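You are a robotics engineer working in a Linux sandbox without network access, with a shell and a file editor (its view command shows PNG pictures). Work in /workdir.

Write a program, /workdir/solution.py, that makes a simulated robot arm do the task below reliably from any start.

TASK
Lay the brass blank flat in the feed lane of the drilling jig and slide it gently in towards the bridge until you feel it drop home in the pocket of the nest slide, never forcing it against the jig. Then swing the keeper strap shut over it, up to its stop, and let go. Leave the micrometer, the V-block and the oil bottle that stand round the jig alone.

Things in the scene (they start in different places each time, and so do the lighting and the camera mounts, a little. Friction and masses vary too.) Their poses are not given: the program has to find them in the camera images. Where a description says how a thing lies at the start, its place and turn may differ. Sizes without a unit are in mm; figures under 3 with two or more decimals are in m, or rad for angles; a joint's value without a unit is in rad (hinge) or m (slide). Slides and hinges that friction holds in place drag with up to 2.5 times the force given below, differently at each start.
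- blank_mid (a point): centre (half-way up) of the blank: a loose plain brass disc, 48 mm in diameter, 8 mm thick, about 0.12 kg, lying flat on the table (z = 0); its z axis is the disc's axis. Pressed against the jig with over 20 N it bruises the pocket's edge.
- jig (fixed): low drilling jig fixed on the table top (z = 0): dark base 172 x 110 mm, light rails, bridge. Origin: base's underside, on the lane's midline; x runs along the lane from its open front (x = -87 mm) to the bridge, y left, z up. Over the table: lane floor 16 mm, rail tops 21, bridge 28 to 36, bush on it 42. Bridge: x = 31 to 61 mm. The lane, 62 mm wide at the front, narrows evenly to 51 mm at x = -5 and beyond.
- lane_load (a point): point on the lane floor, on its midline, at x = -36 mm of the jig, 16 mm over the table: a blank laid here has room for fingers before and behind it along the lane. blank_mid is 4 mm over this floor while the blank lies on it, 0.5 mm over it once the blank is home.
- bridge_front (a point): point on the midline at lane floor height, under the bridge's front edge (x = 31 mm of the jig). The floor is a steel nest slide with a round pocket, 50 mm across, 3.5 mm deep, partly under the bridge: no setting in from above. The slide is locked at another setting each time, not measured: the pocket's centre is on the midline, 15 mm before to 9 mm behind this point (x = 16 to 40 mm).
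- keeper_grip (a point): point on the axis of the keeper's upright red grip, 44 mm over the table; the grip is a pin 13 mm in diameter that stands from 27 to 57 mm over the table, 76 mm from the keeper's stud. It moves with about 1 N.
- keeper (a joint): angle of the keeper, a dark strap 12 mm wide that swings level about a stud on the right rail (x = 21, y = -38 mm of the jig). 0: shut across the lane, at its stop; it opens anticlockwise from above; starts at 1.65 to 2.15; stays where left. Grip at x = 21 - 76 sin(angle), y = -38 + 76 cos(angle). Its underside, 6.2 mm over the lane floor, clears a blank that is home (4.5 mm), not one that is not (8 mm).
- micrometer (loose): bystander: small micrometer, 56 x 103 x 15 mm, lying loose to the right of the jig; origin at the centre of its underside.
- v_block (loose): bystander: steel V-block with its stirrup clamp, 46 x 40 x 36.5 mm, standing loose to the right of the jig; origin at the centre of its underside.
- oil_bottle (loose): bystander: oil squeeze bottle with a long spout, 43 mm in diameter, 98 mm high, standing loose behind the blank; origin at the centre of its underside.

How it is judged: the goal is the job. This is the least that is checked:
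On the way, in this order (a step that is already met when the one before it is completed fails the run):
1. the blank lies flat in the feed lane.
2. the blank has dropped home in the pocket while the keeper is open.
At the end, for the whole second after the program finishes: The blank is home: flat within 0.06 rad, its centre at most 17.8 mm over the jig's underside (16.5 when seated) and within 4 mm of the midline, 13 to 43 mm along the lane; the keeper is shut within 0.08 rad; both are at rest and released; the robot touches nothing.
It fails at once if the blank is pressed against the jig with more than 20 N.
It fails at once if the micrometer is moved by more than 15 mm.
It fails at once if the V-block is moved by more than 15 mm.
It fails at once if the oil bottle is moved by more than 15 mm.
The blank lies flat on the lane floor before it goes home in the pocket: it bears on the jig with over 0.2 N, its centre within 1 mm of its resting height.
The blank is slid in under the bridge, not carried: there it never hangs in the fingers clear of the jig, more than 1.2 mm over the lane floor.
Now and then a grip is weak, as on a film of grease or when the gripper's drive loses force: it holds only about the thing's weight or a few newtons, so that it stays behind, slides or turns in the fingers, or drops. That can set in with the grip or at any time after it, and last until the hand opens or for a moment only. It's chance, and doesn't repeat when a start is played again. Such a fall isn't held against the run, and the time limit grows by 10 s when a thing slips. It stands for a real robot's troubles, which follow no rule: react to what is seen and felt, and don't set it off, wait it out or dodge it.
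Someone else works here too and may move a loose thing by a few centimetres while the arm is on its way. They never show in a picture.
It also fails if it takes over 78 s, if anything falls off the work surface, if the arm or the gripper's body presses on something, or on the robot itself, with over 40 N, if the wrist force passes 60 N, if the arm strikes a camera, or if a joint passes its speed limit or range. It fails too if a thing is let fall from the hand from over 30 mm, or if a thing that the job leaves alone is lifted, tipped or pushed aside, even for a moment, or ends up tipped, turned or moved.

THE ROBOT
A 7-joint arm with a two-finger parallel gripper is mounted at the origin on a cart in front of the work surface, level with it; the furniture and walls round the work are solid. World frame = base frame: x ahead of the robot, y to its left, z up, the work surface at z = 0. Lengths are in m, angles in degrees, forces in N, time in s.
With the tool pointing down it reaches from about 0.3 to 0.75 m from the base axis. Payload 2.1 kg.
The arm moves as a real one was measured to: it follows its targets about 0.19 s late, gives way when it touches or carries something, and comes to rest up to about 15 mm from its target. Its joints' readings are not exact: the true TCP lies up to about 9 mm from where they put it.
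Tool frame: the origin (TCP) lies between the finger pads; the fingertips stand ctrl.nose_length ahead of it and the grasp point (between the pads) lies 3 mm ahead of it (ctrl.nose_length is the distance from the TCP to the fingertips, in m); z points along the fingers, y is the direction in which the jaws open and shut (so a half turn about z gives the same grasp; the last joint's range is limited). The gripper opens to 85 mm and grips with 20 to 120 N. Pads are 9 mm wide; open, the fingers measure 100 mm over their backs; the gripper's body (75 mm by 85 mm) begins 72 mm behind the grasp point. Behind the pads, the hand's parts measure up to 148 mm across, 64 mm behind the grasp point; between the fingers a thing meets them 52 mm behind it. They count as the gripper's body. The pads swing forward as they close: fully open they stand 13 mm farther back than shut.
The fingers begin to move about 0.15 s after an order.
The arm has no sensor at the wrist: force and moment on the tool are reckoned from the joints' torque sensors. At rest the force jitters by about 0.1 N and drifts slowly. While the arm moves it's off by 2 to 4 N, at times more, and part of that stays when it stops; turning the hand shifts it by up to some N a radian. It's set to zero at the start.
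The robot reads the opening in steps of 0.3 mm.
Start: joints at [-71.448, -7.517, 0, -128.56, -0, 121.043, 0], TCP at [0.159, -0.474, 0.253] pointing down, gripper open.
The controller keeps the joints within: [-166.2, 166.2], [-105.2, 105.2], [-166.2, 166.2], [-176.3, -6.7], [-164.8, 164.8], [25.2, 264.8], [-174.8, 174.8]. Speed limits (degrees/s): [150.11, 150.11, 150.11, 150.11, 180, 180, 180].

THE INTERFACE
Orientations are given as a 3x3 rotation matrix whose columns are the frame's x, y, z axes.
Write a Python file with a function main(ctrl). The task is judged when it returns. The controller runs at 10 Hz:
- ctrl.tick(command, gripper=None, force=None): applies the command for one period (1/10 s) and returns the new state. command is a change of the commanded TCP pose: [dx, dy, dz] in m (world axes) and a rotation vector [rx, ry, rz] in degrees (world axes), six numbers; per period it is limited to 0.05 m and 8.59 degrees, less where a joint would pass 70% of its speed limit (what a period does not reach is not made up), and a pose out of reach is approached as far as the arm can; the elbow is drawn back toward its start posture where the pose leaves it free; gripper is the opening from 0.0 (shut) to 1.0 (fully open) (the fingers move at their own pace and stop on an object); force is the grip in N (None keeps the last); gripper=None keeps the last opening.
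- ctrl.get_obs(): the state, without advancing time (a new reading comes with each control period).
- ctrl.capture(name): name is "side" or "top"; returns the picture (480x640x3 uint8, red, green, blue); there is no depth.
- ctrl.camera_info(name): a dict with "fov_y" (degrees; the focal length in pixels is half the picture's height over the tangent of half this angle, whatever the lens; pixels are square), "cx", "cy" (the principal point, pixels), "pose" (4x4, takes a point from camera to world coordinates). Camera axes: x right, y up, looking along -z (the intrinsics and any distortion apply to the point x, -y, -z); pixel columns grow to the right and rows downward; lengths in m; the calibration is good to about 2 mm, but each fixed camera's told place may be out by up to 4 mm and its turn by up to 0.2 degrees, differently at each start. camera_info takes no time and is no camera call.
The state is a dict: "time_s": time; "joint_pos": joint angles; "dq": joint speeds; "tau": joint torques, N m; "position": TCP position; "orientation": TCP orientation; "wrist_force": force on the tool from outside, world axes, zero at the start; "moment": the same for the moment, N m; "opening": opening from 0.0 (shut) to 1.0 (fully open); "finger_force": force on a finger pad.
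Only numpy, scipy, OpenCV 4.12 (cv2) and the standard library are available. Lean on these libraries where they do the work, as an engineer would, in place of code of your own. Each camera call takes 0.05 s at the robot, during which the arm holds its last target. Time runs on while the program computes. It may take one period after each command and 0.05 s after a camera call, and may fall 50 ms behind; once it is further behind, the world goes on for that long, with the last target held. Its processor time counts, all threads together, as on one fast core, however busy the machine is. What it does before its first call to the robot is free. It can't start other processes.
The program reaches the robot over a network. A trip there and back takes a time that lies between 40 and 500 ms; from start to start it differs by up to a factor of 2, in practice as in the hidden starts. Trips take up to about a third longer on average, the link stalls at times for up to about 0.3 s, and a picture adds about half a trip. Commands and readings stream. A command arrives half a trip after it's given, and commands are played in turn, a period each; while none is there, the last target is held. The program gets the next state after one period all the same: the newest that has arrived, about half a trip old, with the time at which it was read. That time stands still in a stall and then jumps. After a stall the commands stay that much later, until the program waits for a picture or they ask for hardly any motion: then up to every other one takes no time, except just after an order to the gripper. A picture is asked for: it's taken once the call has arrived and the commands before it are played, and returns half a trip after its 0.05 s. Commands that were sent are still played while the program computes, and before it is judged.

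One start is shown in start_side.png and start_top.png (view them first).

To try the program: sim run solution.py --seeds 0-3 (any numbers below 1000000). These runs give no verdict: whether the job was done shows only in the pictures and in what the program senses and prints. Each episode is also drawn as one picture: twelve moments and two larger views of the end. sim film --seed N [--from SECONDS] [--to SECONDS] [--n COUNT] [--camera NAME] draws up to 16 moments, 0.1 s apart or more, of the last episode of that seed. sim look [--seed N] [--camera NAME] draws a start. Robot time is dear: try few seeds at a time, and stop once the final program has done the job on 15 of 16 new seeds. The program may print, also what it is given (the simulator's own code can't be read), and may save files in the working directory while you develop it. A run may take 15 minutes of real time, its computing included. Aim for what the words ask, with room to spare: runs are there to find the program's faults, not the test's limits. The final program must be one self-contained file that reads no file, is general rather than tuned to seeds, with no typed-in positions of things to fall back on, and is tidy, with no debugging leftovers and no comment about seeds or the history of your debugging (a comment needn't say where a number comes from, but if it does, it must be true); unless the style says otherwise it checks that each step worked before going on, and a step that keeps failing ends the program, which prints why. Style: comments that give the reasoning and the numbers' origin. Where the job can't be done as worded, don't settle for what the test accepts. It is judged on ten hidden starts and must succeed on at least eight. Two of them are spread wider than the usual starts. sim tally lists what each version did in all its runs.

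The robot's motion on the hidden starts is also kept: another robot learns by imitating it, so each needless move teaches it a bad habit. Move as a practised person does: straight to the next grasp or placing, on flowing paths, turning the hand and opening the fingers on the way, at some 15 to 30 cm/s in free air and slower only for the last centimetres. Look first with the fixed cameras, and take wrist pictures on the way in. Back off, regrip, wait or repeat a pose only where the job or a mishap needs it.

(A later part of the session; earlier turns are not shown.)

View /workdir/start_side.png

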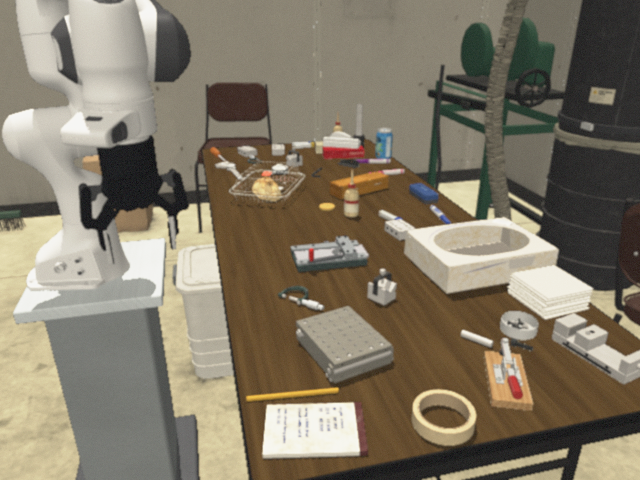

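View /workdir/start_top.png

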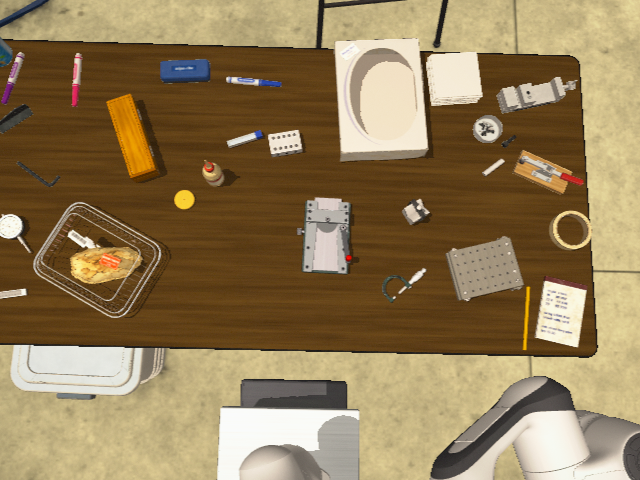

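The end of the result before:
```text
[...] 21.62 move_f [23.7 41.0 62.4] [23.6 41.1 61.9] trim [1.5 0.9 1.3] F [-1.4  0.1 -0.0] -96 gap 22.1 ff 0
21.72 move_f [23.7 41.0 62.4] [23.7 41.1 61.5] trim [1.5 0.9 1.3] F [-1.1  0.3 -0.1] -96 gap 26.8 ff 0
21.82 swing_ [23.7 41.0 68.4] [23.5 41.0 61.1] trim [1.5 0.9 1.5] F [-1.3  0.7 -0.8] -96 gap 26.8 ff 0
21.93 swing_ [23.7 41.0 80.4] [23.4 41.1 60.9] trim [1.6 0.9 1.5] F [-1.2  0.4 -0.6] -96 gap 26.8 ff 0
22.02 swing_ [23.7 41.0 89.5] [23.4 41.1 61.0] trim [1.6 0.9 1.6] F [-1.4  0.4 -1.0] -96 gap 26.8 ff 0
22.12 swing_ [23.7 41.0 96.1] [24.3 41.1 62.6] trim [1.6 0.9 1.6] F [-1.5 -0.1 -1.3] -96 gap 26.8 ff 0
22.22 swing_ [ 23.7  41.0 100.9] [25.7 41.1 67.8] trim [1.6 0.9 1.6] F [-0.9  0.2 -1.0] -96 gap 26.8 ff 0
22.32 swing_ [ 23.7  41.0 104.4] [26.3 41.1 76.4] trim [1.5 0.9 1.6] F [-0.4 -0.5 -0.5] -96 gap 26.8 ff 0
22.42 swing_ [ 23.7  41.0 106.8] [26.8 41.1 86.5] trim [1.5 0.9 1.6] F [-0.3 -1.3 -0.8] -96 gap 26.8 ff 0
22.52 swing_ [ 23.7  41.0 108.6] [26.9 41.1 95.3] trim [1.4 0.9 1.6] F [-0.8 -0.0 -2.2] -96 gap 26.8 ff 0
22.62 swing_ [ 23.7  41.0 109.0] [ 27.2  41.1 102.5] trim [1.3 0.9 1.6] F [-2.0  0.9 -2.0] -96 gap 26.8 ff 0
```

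```bash
cd /workdir && cat solution.py
```

```bash
cd /workdir && cat mk.sh wrap.py tl.py; sim tally
```

```text
"""Load a brass blank into a drilling jig and shut the keeper over it.

The top camera finds the jig, its pocket, the keeper and the blank, and so defines the working frame. That
frame and the joints' readings disagree by more than the lane allows, so in one short stop above the blank
the top camera also measures the wrist, while the side camera checks that the blank is still in its place.
The blank is laid in the lane, pushed in with the shut fingertips until they feel the pocket stop it, and
the keeper is swung shut by its grip.

Units: m, rad, N, s.
"""
from collections import deque

import cv2
import numpy as np
from scipy import ndimage, optimize
from scipy.spatial.transform import Rotation

MM = 1e-3
DT = 0.1
UP = np.array([0.0, 0.0, 1.0])

# Blank and jig, from the task's description.
BLANK_RADIUS, BLANK_HEIGHT = 24 * MM, 8 * MM
FLOOR, RAIL_TOP, BRIDGE_TOP = 16 * MM, 21 * MM, 36 * MM
STUD = np.array([21, -38]) * MM
KEEPER_ARM = 76 * MM
PIN_RADIUS, PIN_FOOT, PIN_TOP = 6.5 * MM, 27 * MM, 57 * MM
# The screw heads on rails and bridge in the jig's frame, measured in top pictures.
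SCREWS = np.array([(x, side * y, z) for side in (1, -1) for x, y, z in (
    (74, 42.5, 21), (54.7, 43.4, 36), (37, 43.4, 36), (-30, 42.5, 21), (-76, 42.5, 21))]) * MM
# The bottle's radius is given; the height of its red cap was triangulated from both cameras.
BOTTLE_RADIUS, BOTTLE_CAP = 21.5 * MM, 88 * MM
# 10 mm before lane_load the lane is wider (56.5 mm), and the blank still lies wholly on the slide.
LAY_X = -46 * MM

# From the robot's description: (100 mm over the backs - 85 mm) / 2 is a finger's thickness.
STROKE, FINGER = 85 * MM, 7.5 * MM
PICK_GAP = 2 * BLANK_RADIUS + 24 * MM    # room for the side camera's poor judgement of depth
PIN_GAP = 2 * PIN_RADIUS + 24 * MM

TRAVEL = 0.30                # speed in free air
FEEL = 0.015                 # speed of a touch: meeting the table at this speed gives about 10 N
ACCELERATION = 0.6
TURN_RATE = np.radians(72)   # under the controller's 8.59 degrees a period

# The arm's links (a, d, alpha: modified DH of a Franka arm); they reproduce the reported TCP.
LINKS = ((0, .333, 0), (0, 0, -90), (0, .316, 90), (.0825, 0, 90), (-.0825, .384, -90), (0, 0, 90), (.088, 0, 90))
# Calibrated from pictures of the arm and touches on the table: what the joints read too little, and the rim
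# of the dark, slightly tilted cap on top of the wrist, in the sixth link's frame.
JOINT_OFFSETS = np.array([-0.1, 0.2, 8.5, -11.1, 9.4, 2.9, 0.0]) * 1e-3
WRIST_CAP = np.array([(88 + 33.2 * np.cos(a), 76.1 - 5 * np.cos(a), 33.6 * np.sin(a))
                      for a in np.linspace(0, 2 * np.pi, 48, endpoint=False)]) * MM
# An impedance model that follows logged slow motions to a mm or two: gains at the joints and at the tool,
# and 90 % of the joints' friction (N m), so that making up for it does not set the arm hunting.
JOINT_STIFFNESS, TOOL_STIFFNESS = np.diag([40, 30, 50, 25, 35, 25, 10]), np.diag([400, 400, 400, 15, 15, 15])
JOINT_DAMPING, TOOL_DAMPING = np.diag([4, 6, 5, 5, 3, 2, 1]), np.diag([37, 37, 37, 2, 2, 2])
FRICTION = 0.9 * np.array([0.6, 1.1, 0.55, 1.0, 0.6, 1.05, 0.3])


class Failure(Exception):
    """The job cannot go on."""


# ---------------------------------------------------------------- geometry

def heading(angle):
    return np.array([np.cos(angle), np.sin(angle), 0.0])


def at_height(point, z):
    return np.array([point[0], point[1], z])


def cylinder(centre, radius, *heights):
    """Points round an upright cylinder at the given heights."""
    angles = np.linspace(0, 2 * np.pi, 32, endpoint=False)
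    return np.array([at_height(centre, z) + radius * heading(a) for z in heights for a in angles])


def blank_shape(centre, rim=0.0):
    """The blank's top face and `rim` of its edge. In the light, the face outshines the edge altogether."""
    top = centre[2] + BLANK_HEIGHT / 2
    return cylinder(centre, BLANK_RADIUS, top - rim, top)


def bezier(points):
    """A smooth path from the first point to the last, drawn towards those in between."""
    t = np.linspace(0, 1, 60)[:, None, None]
    curve = np.array(points, float)[None]
    while curve.shape[1] > 1:
        curve = (1 - t) * curve[:, :-1] + t * curve[:, 1:]
    return curve[:, 0]


def mileage(path):
    return np.r_[0, np.cumsum(np.linalg.norm(np.diff(path, axis=0), axis=1))]


def clearance(points, place, yaw, half_sizes):
    """Least level distance of the points from a rectangle (across, along the jaws) round the hand."""
    outside = abs((points - place) @ np.column_stack([heading(yaw), heading(yaw + np.pi / 2)])) - half_sizes
    return (np.linalg.norm(np.maximum(outside, 0), axis=1) + np.minimum(outside.max(1), 0)).min(initial=1.0)


class Camera:
    def __init__(self, info, shift=(0.0, 0.0)):
        self.axes, self.place = info["pose"][:3, :3], info["pose"][:3, 3]
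        self.focal = 240 / np.tan(np.radians(info["fov_y"] / 2))
        self.centre = np.array([info["cx"], info["cy"]]) + shift

    def project(self, points):
        local = (np.asarray(points) - self.place) @ self.axes
        return self.centre + self.focal * local[..., :2] * (1, -1) / -local[..., 2:]

    def on_plane(self, pixels, z):
        """Where the pixels' rays meet the height z."""
        flat = (np.asarray(pixels) - self.centre) * (1, -1) / self.focal
        rays = flat @ self.axes[:, :2].T - self.axes[:, 2]
        return self.place + rays * (z - self.place[2]) / rays[..., 2:]

    def slope(self, point):
        """Pixels per metre that the point moves along the world's axes (2 x 3)."""
        return (self.project(point + MM * np.eye(3)) - self.project(point)).T / MM

    def misplacement(self, point):
        """How a point of known height seems to move with small errors in the camera's place and turn (3 x 6)."""
        ray = point - self.place
        return (np.eye(3) - np.outer(ray / ray[2], UP)) @ np.hstack([-np.eye(3), np.cross(ray, np.eye(3)).T])


class Jig:
    def __init__(self, x, y, yaw):
        self.origin, self.yaw = np.array([x, y, 0.0]), yaw
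        self.along = heading(yaw)
        self.axes = np.column_stack([self.along, heading(yaw + np.pi / 2), UP])
        self.pocket = self.keeper = None

    def world(self, local):
        return self.origin + np.asarray(local) @ self.axes.T

    def local(self, point):
        return (point - self.origin) @ self.axes

    def pin(self, angle, z):
        """The axis of the keeper's grip at height z."""
        return self.world([STUD[0] - KEEPER_ARM * np.sin(angle), STUD[1] + KEEPER_ARM * np.cos(angle), z])

    def covers(self, point):
        x, y, _ = self.local(point)
        return -87 * MM < x < 85 * MM and abs(y) < 55 * MM

    def in_lane(self, point):
        """Whether a blank centred here lies on the slide between the rails (0.5 mm allowed for the camera)."""
        x, y, _ = self.local(point)
        half_width = np.interp(x, [-87 * MM, -5 * MM], [31 * MM, 25.5 * MM])
        return -72 * MM < x < 45 * MM and abs(y) < half_width - BLANK_RADIUS + 0.5 * MM


# ---------------------------------------------------------------- vision

def sample(layer, pixels):
    return ndimage.map_coordinates(layer, [pixels[..., 1], pixels[..., 0]], order=1, output=np.float32)


def brassiness(picture, table, limit=1):
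    """0 on jig, hand and table (`table`: the wood's green less its blue), about 1 on shaded brass, more on lit."""
    return np.clip((picture[..., 1].astype(np.float32) - picture[..., 2] - table) / 22, 0, limit)


def table_tint(camera, picture):
    """The wood's green less its blue: most of what lies within reach is bare table."""
    places = np.stack(np.meshgrid(np.linspace(0.35, 0.7, 30), np.linspace(-0.3, 0.3, 30), 0), -1)
    return np.median(sample(picture[..., 1].astype(np.float32) - picture[..., 2], camera.project(places)))


def redness(picture):
    """Near 1 for pure red, under about 0.4 for the brown table, whatever the brightness."""
    red, green = picture[..., 0].astype(np.float32), picture[..., 1]
    return (red - green) / (red + 20)


def blobs(mask):
    """Area, centre and pixels of each connected patch."""
    count, labels, stats, centres = cv2.connectedComponentsWithStats(mask.astype(np.uint8))
    for i in range(1, count):
        x, y, w, h, area = stats[i]
        yield area, centres[i], np.argwhere(labels[y:y + h, x:x + w] == i)[:, ::-1] + (x, y)


def best_shift(score, reach):
    """The pixel shift within reach that scores highest (`score` takes many at once), and its score."""
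    best = np.zeros(2)
    for extent, step in ((reach, 0.5), (0.6, 0.05)):
        steps = np.arange(-extent, extent + step / 2, step)
        shifts = best + np.stack(np.meshgrid(steps, steps), -1).reshape(-1, 2)
        scores = score(shifts)
        best = shifts[scores.argmax()]
    return best, scores.max()


def match_outline(camera, layer, shape, reach, saturation=1.0):
    """The pixel shift at which a convex shape's outline is best seen as a step down from inside to outside."""
    hull = cv2.convexHull(camera.project(shape).astype(np.float32))[:, 0]
    loop = np.vstack([hull, hull[:1]])
    along = mileage(loop)
    outline = np.column_stack([np.interp(np.linspace(0, along[-1], 48, endpoint=False), along, c) for c in loop.T])
    outward = (np.roll(outline, -1, 0) - np.roll(outline, 1, 0))[:, ::-1] * (1, -1)
    outward *= 0.9 / np.linalg.norm(outward, axis=1, keepdims=True)

    def score(shifts):
        inner, outer = (sample(layer, shifts[:, None] + outline + side * outward) for side in (-1, 1))
        return np.tanh((inner - outer) / saturation).mean(1)
    return best_shift(score, reach)


def find_jig(camera, picture):
    """Coarse search for a light plate with the jig's screw pattern, then a fit to the screw heads."""
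    light = picture[..., 2].astype(np.float32)      # the table has hardly any blue in it
    dots = cv2.morphologyEx(light, cv2.MORPH_BLACKHAT, np.ones((5, 5), np.uint8))
    cell, half = 2.5 * MM, 46
    grid = np.stack(np.meshgrid(np.arange(0.22, 0.86, cell), np.arange(-0.42, 0.32, cell), RAIL_TOP,
                                indexing="ij"), -1)[:, :, 0]
    maps = [sample(layer, camera.project(grid)) for layer in (light, cv2.GaussianBlur(dots, (0, 0), 1))]
    patch = np.stack(np.meshgrid(*[np.arange(-half, half + 1) * cell] * 2, 0, indexing="ij"), -1)[:, :, 0]
    candidates = []
    for yaw in np.radians(np.arange(-54, 55, 3)):
        local = Jig(0, 0, yaw).local(patch)[..., :2]
        plate = (abs(local[..., 0]) < 86 * MM) & (abs(local[..., 1]) < 53 * MM)
        heads = sum(np.exp(-np.square(local - screw[:2]).sum(-1) / (2 * (3.5 * MM) ** 2)) for screw in SCREWS)
        score = sum(cv2.matchTemplate(layer, np.float32(template), cv2.TM_CCOEFF_NORMED)
                    for layer, template in zip(maps, (plate, heads)))
        i, j = np.unravel_index(score.argmax(), score.shape)
        candidates.append((score[i, j], *grid[i + half, j + half, :2], yaw))
    pose = np.array(max(candidates)[1:])

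    def head_near(pixel):
        for _ in range(5):
            u, v = pixel.round().astype(int)
            vs, us = np.mgrid[v - 3:v + 4, u - 3:u + 4]
            weight = (dots[vs, us] + 0.1) * np.exp(-((us - pixel[0]) ** 2 + (vs - pixel[1]) ** 2) / 4)
            pixel = np.array([(weight * us).sum(), (weight * vs).sum()]) / weight.sum()
        return pixel

    for _ in range(2):
        heads = np.array([head_near(pixel) for pixel in camera.project(Jig(*pose).world(SCREWS))])
        fit = optimize.least_squares(lambda p: (camera.project(Jig(*p).world(SCREWS)) - heads).ravel(),
                                     pose, loss="cauchy", f_scale=0.3, x_scale=(MM, MM, 0.01))
        pose = fit.x
    # The strap can hide a screw and shadows can spoil others.
    if (np.linalg.norm(fit.fun.reshape(-1, 2), axis=1) < 0.7).sum() < 7:
        raise Failure("I cannot find the jig")
    return Jig(*pose)


def find_pocket(camera, picture, jig):
    """The pocket's centre along the lane: its near rim is an arc from light floor to darker bottom."""
    light = np.log(picture[..., 2] + np.float32(10))
    centres = np.arange(14, 42.1, 0.25) * MM
    arc = np.array([heading(a) for a in np.radians(np.arange(130, 231, 5))])
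    middles = np.array([(x, 0, FLOOR) for x in centres])[:, None]
    outside, inside = (sample(light, camera.project(jig.world(middles + r * MM * arc))) for r in (26.5, 23.5))
    return centres[np.median(outside - inside, axis=1).argmax()]


def find_keeper(camera, picture, jig):
    """The keeper's angle, from where along its circle the grip's red shows; None if it does not."""
    angles = np.arange(-0.3, 2.5, 0.01)
    pins = np.array([[jig.pin(a, z * MM) for z in (38, 44, 50)] for a in angles])
    red = ndimage.uniform_filter1d(sample(redness(picture), camera.project(pins)).mean(1), 9)
    if red.max() < 0.4:
        return None
    weight = np.maximum(red - 0.7 * red.max(), 0) * (abs(angles - angles[red.argmax()]) < 0.2)
    return np.average(angles, weights=weight)


def find_blank(camera, picture, jig):
    """The blank's centre from above: the roundest yellow patch of its size, or any such patch on the jig."""
    brass = brassiness(picture, table_tint(camera, picture) + 10)
    candidates = []
    for area, pixel, pixels in blobs(brass > 0.7):
        place = camera.on_plane(pixel, BLANK_HEIGHT)
        if area > 50 and 0.25 < np.hypot(*place[:2]) < 0.85:
            radius = BLANK_RADIUS * np.linalg.norm(camera.slope(place)[0])
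            _, outer = cv2.minEnclosingCircle(pixels.astype(np.float32))
            oddness = abs(area / (np.pi * radius ** 2) - 1) + abs(outer / radius - 1)
            # The bottle, cream rather than yellow, can look as round.
            green, blue = np.median(picture[pixels[:, 1], pixels[:, 0], 1:], axis=0)
            if blue < 0.55 * green and (oddness < 0.4 or jig.covers(place)):
                candidates.append((oddness, pixel, pixels))
    if not candidates:
        raise Failure("I cannot find the blank")
    _, pixel, pixels = min(candidates, key=lambda candidate: candidate[0])

    centre = camera.on_plane(pixel, FLOOR + BLANK_HEIGHT / 2)
    if not jig.covers(centre):
        centre = camera.on_plane(pixel, BLANK_HEIGHT / 2)
    elif jig.local(centre)[0] > 0:
        # The bridge hides part of it: go by its rear edge.
        rear = jig.local(camera.on_plane(pixels, centre[2]))[:, 0].min()
        return jig.world([rear + BLANK_RADIUS, *jig.local(centre)[1:]])
    shift, _ = match_outline(camera, cv2.GaussianBlur(brass, (0, 0), 0.8), blank_shape(centre), 2)
    centre = camera.on_plane(camera.project(centre) + shift, centre[2])
    if jig.covers(centre) and not jig.in_lane(centre):
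        centre[2] += (RAIL_TOP - FLOOR) / 2        # tilted, one edge on a rail
    return centre


def find_obstacles(camera, picture, jig, blank):
    """What the hand must keep clear of: any red cap that could be the bottle's, and the clutter near the blank."""
    caps = [camera.on_plane(pixel, BOTTLE_CAP) for area, pixel, _ in blobs(redness(picture) > 0.55) if 8 < area < 150]
< truncated lines 311-530 >
....rest_at(self.target)
        return picture


# ---------------------------------------------------------------- the job

class Job:
    def __init__(self, ctrl):
        self.top = Camera(ctrl.camera_info("top"))
        top_view, side_view = ctrl.capture("top"), ctrl.capture("side")
        self.jig = jig = find_jig(self.top, top_view)
        jig.pocket = find_pocket(self.top, top_view, jig)
        self.survey(top_view)

        # The two cameras' told poses disagree by a few pixels. Line the side camera up with the top one where
        # it will be used: at the blank and at the keeper's grip.
        info = ctrl.camera_info("side")
        side = Camera(info)
        self.tint = table_tint(side, side_view)
        brass = brassiness(side_view, self.tint)
        self.side_at_blank = Camera(info, match_outline(side, side_view[..., 1] / 255, blank_shape(self.blank), 6)[0])
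        grip = cylinder(jig.pin(jig.keeper, 0), PIN_RADIUS, PIN_FOOT, PIN_TOP)
        self.side_at_jig = Camera(info, match_outline(side, redness(side_view), grip, 6)[0])
        # What else is yellow in the side view must not be taken for the blank later.
        outline = self.side_at_blank.project(blank_shape(self.blank, BLANK_HEIGHT))
        hole = cv2.fillConvexPoly(np.zeros_like(brass), cv2.convexHull(outline.round().astype(np.int32)), 1)
        self.other_yellow = (brass > 0.5) & (cv2.dilate(hole, np.ones((5, 5))) == 0)

        self.arm = Arm(ctrl, self.top)
        self.wrist_seen = False
        self.just_surveyed = False
        self.held = None       # the held blank's centre in the tool's frame

    def survey(self, picture):
        self.jig.keeper = find_keeper(self.top, picture, self.jig)
        if self.jig.keeper is None:
            raise Failure("I cannot find the keeper's grip")
        self.blank = find_blank(self.top, picture, self.jig)
        self.bottles, self.clutter = find_obstacles(self.top, picture, self.jig, self.blank)

    def look_from_aside(self):
        """After a mishap: take the arm out of the top camera's view of the work, and take a picture."""
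        arm = self.arm
        arm.glide(at_height(arm.target, 0.16), at_height(arm.target, 0.18), np.array([0.28, -0.32, 0.17]))
        return arm.capture("top")

    def start_afresh(self, reason):
        print(reason)
        self.survey(self.look_from_aside())
        self.just_surveyed = True

    def bottle_clearance(self, place, yaw):
        """The linkage (148 mm along the jaws) is level with the bottle, the body (75 x 85 mm) with its spout."""
        return min(clearance(self.bottles, place, yaw, (20 * MM, 74 * MM)) - BOTTLE_RADIUS,
                   clearance(self.bottles, place, yaw, (38 * MM, 43 * MM)) - 8 * MM)

    def grasp_yaw(self):
        """Jaws along the side camera's line of sight, as far as the surroundings allow.

        Shutting then centres the blank in the one direction that this camera cannot judge. The bottle, behind
        the blank, is thus also on the hand's narrow side.
        """
        if self.jig.covers(self.blank):
            return self.jig.yaw - np.pi / 2
        sight = self.blank - self.side_at_blank.place
        best = np.arctan2(sight[1], sight[0]) - np.pi / 2

        def merit(yaw):
            room = min(clearance(self.clutter, self.blank, yaw, (11 * MM, PICK_GAP / 2 + 12 * MM)),
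                       self.bottle_clearance(self.blank, yaw))
            return min(room, 15 * MM) / MM - 10 * (yaw - best) ** 2
        return max(best + np.radians(np.arange(-90, 90, 5)), key=merit)

    def travel(self, leaving, arriving, yaw, turn, **how):
        """Go by the given control points, bowed towards the robot no more than passing the bottle needs."""
        def bowed(bow):
            middle = (leaving[-1] + arriving[0]) / 2 - (bow, 0, 0)
            return bezier([self.arm.target, *leaving, middle, *arriving])

        def merit(bow):
            path = bowed(bow)
            yaws = np.interp(mileage(path) / mileage(path)[-1], turn, (self.arm.yaw, yaw))
            return min(25 * MM, *map(self.bottle_clearance, path[::2], yaws[::2])) - 0.02 * bow
        return self.arm.follow(bowed(max((0.0, 0.08, 0.16, 0.24), key=merit)), yaw, turn, **how)

    def check_blank(self, picture):
        """Follow the blank in a side picture, in case it has been moved. False if it is not within 7 cm."""
        side = self.side_at_blank
        brass = brassiness(picture, self.tint, limit=4) * ~self.other_yellow
        corners = side.project(cylinder(self.blank, 0.07, self.blank[2]))
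        (u0, v0), (u1, v1) = corners.min(0).astype(int), corners.max(0).astype(int) + 1
        _, filled, _, (u, v) = cv2.minMaxLoc(cv2.blur(np.minimum(brass, 1), (15, 7))[v0:v1, u0:u1])
        if filled < 0.25:
            return False
        pixel = np.array([u0 + u, v0 + v])
        # The hand mostly shades it; then its edge shows too, all but the dark foot.
        shape = blank_shape(side.on_plane(pixel, self.blank[2]), 5.5 * MM)
        pixel = pixel + match_outline(side, brass, shape, 4, saturation=3)[0]
        if np.linalg.norm(pixel - side.project(self.blank)) > 1.1:      # else the top camera's place is the better one
            self.blank = side.on_plane(pixel, self.blank[2])
        return True

    def holding(self):
        """Squeezed, the fingers read some 3 mm less than the blank measures; gripped off centre, less still."""
        return 30 * MM < self.arm.gap < 2 * BLANK_RADIUS + 4 * MM

    def pick(self):
        """Grasp the blank. True if it is between the fingers."""
        arm, nose = self.arm, self.arm.nose(PICK_GAP)
        level = self.blank[2] - BLANK_HEIGHT / 2
        # With the tips 55 mm up, the near finger leaves the side camera a free view of the blank.
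        hover, yaw = at_height(self.blank, level + 55 * MM + nose), self.grasp_yaw()
        arm.fingers(PICK_GAP)
        if np.linalg.norm((hover - arm.target)[:2]) > 0.08:
            above = hover + 0.07 * UP
            self.travel([arm.target + 0.2 * (above - arm.target)], [above, hover], yaw, (0.0, 0.95))
        else:
            arm.glide(at_height(arm.target, hover[2]), hover, yaw=yaw)

        if not self.just_surveyed and not self.jig.covers(self.blank) and not self.check_blank(arm.capture("side")):
            self.start_afresh("The blank is not where it was.")
            return False
        self.just_surveyed = False
        if not self.wrist_seen:
            arm.settle(lambda: np.linalg.norm(arm.velocity()) < 0.03)
            self.wrist_seen = arm.learn_wrist(arm.capture("top"))

        # The blank is only 8 mm thick, so the fingertips feel for the table.
        arm.glide(at_height(self.blank, hover[2] - 5 * MM), at_height(self.blank, hover[2] - 15 * MM),
                  at_height(self.blank, level + 6 * MM + nose), yaw=self.grasp_yaw(), speed=0.12, end_speed=FEEL)
        on_table = level < MM
        touched = arm.feel(-UP, 16 * MM if on_table else 7 * MM)
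        if on_table and not touched:
            raise Failure("I cannot feel the table")
        if arm.tip_height() > level + 4.5 * MM:
            self.start_afresh("A finger came down on something.")
            return False
        if on_table:
            arm.learn_height(-arm.tip_height())

        # The pads swing forward as they shut; the hand rises by as much, so that they do not dig in.
        arm.move_fingers(0, 40, rise=arm.nose(2 * BLANK_RADIUS) - arm.nose(arm.gap))
        if not self.holding():
            arm.move_fingers(PICK_GAP)
            self.start_afresh("The fingers did not close on the blank.")
            return False
        # The jaws have centred it between them; across them it has stayed where it was.
        # If it lay tilted or raised, the fingertips reach as low as its underside would.
        across, _, ahead = (self.blank - arm.tcp) @ arm.axes
        self.held = np.array([across, 0, max(ahead, arm.nose(2 * BLANK_RADIUS) - BLANK_HEIGHT / 2)])
        return True

    def lay(self):
        """Carry the blank to the lane and put it down there. True if it came down on the floor."""
        arm, jig, start = self.arm, self.jig, self.arm.target
        yaw = jig.yaw - np.pi / 2       # jaws along the lane, where there is room for the fingers

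        def hand_for(underside):
            return jig.world([LAY_X, 0, underside + BLANK_HEIGHT / 2 + self.held[2]]) - self.held[0] * heading(yaw)

        def blank_now():
            return arm.tcp + arm.axes @ self.held

        def lost():
            return not self.holding()

        # The carry stays low, just over the jig's 42 mm bush, so that a blank that slips has not far to fall.
        lift, above = at_height(start, hand_for(65 * MM)[2]), hand_for(60 * MM)
        if self.travel([lift, lift], [above, above, hand_for(40 * MM), hand_for(RAIL_TOP + 5 * MM)], yaw, (0.12, 0.92),
                       end_speed=FEEL, watch=lost):
            # The lane leaves 4 mm either side.
            arm.settle(lambda: abs(jig.local(blank_now())[1]) < 1.5 * MM)
        if lost():
            if np.linalg.norm((arm.tcp - start)[:2]) < 30 * MM:
                print("The blank stayed behind.")
            else:
                self.start_afresh("The blank slipped out of the fingers.")
            return False

        touched = arm.feel(-UP, 16 * MM, speed=0.011)      # slower still: 20 N would bruise the jig
        excess = blank_now()[2] - BLANK_HEIGHT / 2 - FLOOR
        laid = touched and self.holding() and excess < 2.2 * MM      # on a rail it tilts, its centre 2.5 mm up
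        if laid:
            arm.learn_height(-excess)
            self.blank = jig.world([jig.local(blank_now())[0], 0, FLOOR + BLANK_HEIGHT / 2])
        arm.move_fingers(2 * BLANK_RADIUS + 10 * MM)
        if not laid:
            self.start_afresh("I did not feel the blank come down flat in the lane.")
        return laid

    def push_home(self):
        """Push the blank along the lane with the shut fingertips. True if the pocket is felt to stop it."""
        arm, jig = self.arm, self.jig

        def hand_at(x, tips):
            return jig.world([x, 0, tips + arm.nose(0)])

        def shut_when_clear():
            if arm.target[2] > hand_at(0, FLOOR + BLANK_HEIGHT + 4 * MM)[2]:
                arm.fingers(0, 20)

        # The tips run 1.5 mm over the floor, where they still bear on a blank that has dropped 3.5 mm.
        low, over = FLOOR + 1.5 * MM, FLOOR + BLANK_HEIGHT + 16 * MM
        behind = jig.local(self.blank)[0] - BLANK_RADIUS - FINGER - 7 * MM
        home = jig.pocket + MM - BLANK_RADIUS - FINGER      # the pocket is 2 mm wider than the blank

        # The front finger would meet the bridge, so it steps back over the blank to join the other.
        if np.linalg.norm(arm.target - hand_at(behind, low)) < 0.1:
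            lift = at_height(arm.target, hand_at(0, over)[2])
            way, speed = [lift, lift, hand_at(behind, over)], 0.12
        else:
            way, speed = [hand_at(behind, 0.15), hand_at(behind, 0.15)], TRAVEL
        arm.glide(*way, hand_at(behind, over), hand_at(behind, low + 2 * MM), yaw=jig.yaw - np.pi / 2,
                  speed=speed, end_speed=0.02, watch=shut_when_clear)

        corner, near_home = hand_at(behind, low), hand_at(max(home - 6 * MM, behind + 2 * MM), low)
        stopped = (arm.glide(corner, corner, corner, near_home, speed=0.045, end_speed=FEEL,
                             watch=lambda: arm.blocked(jig.along))
                   and arm.feel(jig.along, 15 * MM))
        # The pocket's far wall must be what stopped it; the fingers give by about 2 mm.
        if stopped and -2.5 * MM < jig.local(arm.tcp)[0] - home < 7 * MM:
            return True
        arm.rest_at(arm.tcp)
        arm.glide(arm.tcp - 10 * MM * jig.along, speed=0.05)
        self.start_afresh("I did not feel the blank stop in the pocket.")
        return False

    def swing_keeper(self):
        """Take the keeper by its grip, swing it against its stop and let go. True if it is then seen shut."""
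        arm, jig = self.arm, self.jig
        # Tips at 42 mm have 15 mm of the grip and clear the bridge.
        grip, over = 42 * MM + arm.nose(2 * PIN_RADIUS), PIN_TOP + 20 * MM + arm.nose(0)

        def open_when_clear():
            if arm.target[2] > BRIDGE_TOP + 10 * MM + arm.nose(0):
                arm.fingers(PIN_GAP)

        def lost():
            return abs(arm.gap - 2 * PIN_RADIUS) > 6 * MM

        # Off the blank first, so as not to lift it out of the pocket. The jaws face along the grip's path and
        # turn with it, so that a pad drives it and nothing depends on friction.
        back = arm.target - 9 * MM * jig.along
        lift, top = at_height(back, over), jig.pin(jig.keeper, over + 10 * MM)
        arm.glide(back, back, lift, lift, top, top, top, jig.pin(jig.keeper, grip), speed=0.2,
                  yaw=jig.yaw + jig.keeper - np.pi / 2, turn=(0.06, 0.88), watch=open_when_clear)
        arm.settle(lambda: arm.tcp[2] < grip + 5 * MM and np.linalg.norm((arm.target - arm.tcp)[:2]) < 3 * MM)
        arm.move_fingers(0, 20)

        if not lost():
            arc = np.array([jig.pin(angle, arm.tcp[2]) for angle in np.linspace(jig.keeper, 0.02, 40)])
            if arm.follow(arc, jig.yaw - np.pi / 2, speed=0.1, end_speed=FEEL, free=False,
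                          watch=lambda: lost() or arm.blocked(heading(arm.yaw + np.pi / 2))):
                # The keeper drags with up to 2.5 N; only a greater force is its stop.
                arm.feel(jig.along, 12 * MM, firm=3.5, free=False)
            else:
                arm.rest_at(arm.tcp)
        arm.move_fingers(PIN_GAP - 10 * MM)
        arm.glide(at_height(arm.target, over + 10 * MM), speed=0.2)

        # The side camera judges a shut keeper well, an open one poorly: there its grip moves along the line of sight.
        angle = find_keeper(self.side_at_jig, arm.capture("side"), jig)
        if angle is None or angle > 1.0:
            angle = find_keeper(self.top, self.look_from_aside(), jig)
        if angle is None:
            raise Failure("I cannot find the keeper's grip")
        jig.keeper = angle
        return angle < 0.045

    def load(self):
        for _ in range(6):
            if (self.jig.in_lane(self.blank) or (self.pick() and self.lay())) and self.push_home():
                return
        raise Failure("I could not get the blank home in six attempts")

    def shut_keeper(self):
        for _ in range(3):
            if self.swing_keeper():
                return
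            print(f"The keeper is still {self.jig.keeper:.2f} rad open.")
        raise Failure("the keeper will not shut")


def main(ctrl):
    try:
        job = Job(ctrl)
        job.load()
        job.shut_keeper()
        print("The blank is home and the keeper is shut.")
    except Failure as reason:
        print(f"Stopped: {reason}.")
```

```text
mk(){ (cat solution.py; echo "TRUTH=$1;FINAL=$2;FAULT=${3:-None}"; cat wrap.py) > dev.py; }

# ---- development wrapper
import pickle as _pk
_main=main;BOTH=0
def main(ctrl):
    np.set_printoptions(precision=1,suppress=True,linewidth=200)
    L=dict(ticks=[],pics=[],info={n:ctrl.camera_info(n) for n in('top','side')},jobs=[]);JJ=[]
    class P:
        nose_length=ctrl.nose_length
        camera_info=staticmethod(ctrl.camera_info);get_obs=staticmethod(ctrl.get_obs)
        def capture(s,n):
            
            if BOTH and n=='side' and len(L['pics'])>=2:im=ctrl.capture('top');L['pics'].append(('top+',im,ctrl.get_obs()))
            im=ctrl.capture(n);L['pics'].append((n,im,ctrl.get_obs()));return im
        def tick(s,c,gripper=None,force=None):
            J=JJ[0];a=J.arm
            if FAULT and ST[-1]=='lay' and not DONE:
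                if FAULT[0]=='drop' and J.jig.local(a.tcp)[1]<FAULT[1]:gripper=.75;DONE.append(4)
                if FAULT[0]=='rail':J.held[0]+=FAULT[1];DONE.append(-1)
            elif DONE and DONE[0]>0:
                DONE[0]-=1
                if DONE[0]==0:gripper=0
            o=ctrl.tick(c,gripper=gripper,force=force)
            L.setdefault('cmd',[]).append(np.array(c));L['ticks'].append((ST[-1],o,a.target.copy(),a.offset.copy(),a.trim.copy(),a.yaw));return o
    ST=[''];DONE=[]
    def hook(cls,name,show):
        f=getattr(cls,name)
        def g(self,*a,**k):
            if cls is Job and not JJ:JJ.append(self)
            if name=='lay' and FAULT and FAULT[0]=='rail' and not DONE:self.held[0]+=FAULT[1];DONE.append(-1)
            ST.append(name);r=f(self,*a,**k);ST.pop()
            J=JJ[0];m=J.arm
            if show:print('%5.1f'%m.state['time_s'],name,r,show(J,m,a))
            if name=='lay' and r and TRUTH:
                b=J.jig.local(m.tcp+m.axes@J.held);J.start_afresh('   (check)');print('   TRUTH blank',J.jig.local(J.blank)*1e3,'believed',b*1e3)
            return r
        setattr(cls,name,g)
    hook(Job,'check_blank',lambda J,m,a:'blank %s'%(J.blank*1e3))
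    hook(Job,'pick',lambda J,m,a:'gap %.1f tips %.1f held %s yaw %.0f'%(m.gap*1e3,m.tip_height()*1e3,J.held*1e3 if J.held is not None else 0,np.degrees(m.yaw)))
    hook(Job,'lay',lambda J,m,a:'blank %s'%(J.jig.local(m.tcp+m.axes@J.held)*1e3))
    hook(Job,'push_home',lambda J,m,a:'tcp %s tips %.1f past %.1f'%(J.jig.local(m.tcp)*1e3,m.tip_height()*1e3-16,30.5-(J.jig.pocket-J.jig.local(m.tcp)[0])*1e3))
    hook(Job,'swing_keeper',lambda J,m,a:'angle %.3f'%(J.jig.keeper))
    hook(Job,'start_afresh',lambda J,m,a:'blank %s local %s'%(J.blank*1e3,J.jig.local(J.blank)*1e3))
    hook(Arm,'learn',lambda J,m,a:'surprise %s offset %s'%(np.round(np.array(a[1])*(1e3 if np.ndim(a[1])==0 else 1),2).tolist(),m.offset*1e3))
    for n in('feel','move_fingers','capture','settle'):hook(Arm,n,None)
    try:
        _main(P())
        if JJ and FINAL:
            J=JJ[0];print('   FINAL pocket %.1f keeper %.3f'%(J.jig.pocket*1e3,find_keeper(J.top,J.look_from_aside(),J.jig)))
    finally:
        if JJ:j=JJ[0].jig;L['jig']=(j.origin,j.yaw,j.pocket)
        n='data/r%d.pkl'%(abs(L['info']['top']['pose'][0,3])*1e7%1e5);_pk.dump(L,open(n,'wb'));print(n)
import pickle,sys,numpy as np,cv2
from solution import Jig,Camera
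np.set_printoptions(precision=1,suppress=True,linewidth=200,floatmode='fixed')
L=pickle.load(open('data/%s.pkl'%sys.argv[1],'rb'));j=Jig(*L['jig'][0][:2],L['jig'][1]);a,b=map(float,sys.argv[2:4])
for t,o,tg,off,tr,y in L['ticks']:
    if a<=o['time_s']<=b:print('%.2f'%o['time_s'],t[:6],j.local(tg)*1e3,j.local(o['position']+off)*1e3,'trim',tr*1e3,'F',o['wrist_force']@j.axes,'%.0f gap %.1f ff %.0f'%(np.degrees(y),o['opening']*85,o['finger_force']))
version 1, probe.py: 2 runs, on seeds 0-1; peak wrist force 0 N, highest fall 0 mm, largest shift of a thing to be left alone 0 mm
version 2, probe.py: 10 runs, on seeds 2-11; peak wrist force 0 N, highest fall 0 mm, largest shift of a thing to be left alone 0 mm
version 3, exp1.py: 1 runs, on seeds 0; peak wrist force 13 N, highest fall 0 mm, largest shift of a thing to be left alone 0 mm
version 4, dev.py: 1 runs, on seeds 0; peak wrist force 12 N, highest fall 0 mm, largest shift of a thing to be left alone 0 mm
version 5, dev.py: 4 runs, on seeds 1-4; peak wrist force 14 N, highest fall 0 mm, largest shift of a thing to be left alone 0 mm
version 6, dev.py: 6 runs, on seeds 5-10; peak wrist force 14 N, highest fall 0 mm, largest shift of a thing to be left alone 0 mm
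version 7, dev.py: 4 runs, on seeds 20-23; peak wrist force 13 N, highest fall 0 mm, largest shift of a thing to be left alone 0 mm
version 8, dev.py: 1 runs, on seeds 24; peak wrist force 20 N, highest fall 0 mm, largest shift of a thing to be left alone 0 mm
version 9, dev.py: 1 runs, on seeds 25; peak wrist force 11 N, highest fall 17 mm, largest shift of a thing to be left alone 0 mm
version 10, dev.py: 1 runs, on seeds 26; peak wrist force 13 N, highest fall 3 mm, largest shift of a thing to be left alone 0 mm
version 11, dev.py: 1 runs, on seeds 27; peak wrist force 15 N, highest fall 0 mm, largest shift of a thing to be left alone 0 mm
version 12, dev.py: 1 runs, on seeds 28; peak wrist force 13 N, highest fall 38 mm, largest shift of a thing to be left alone 0 mm
The program as it stands hasn't run.
```

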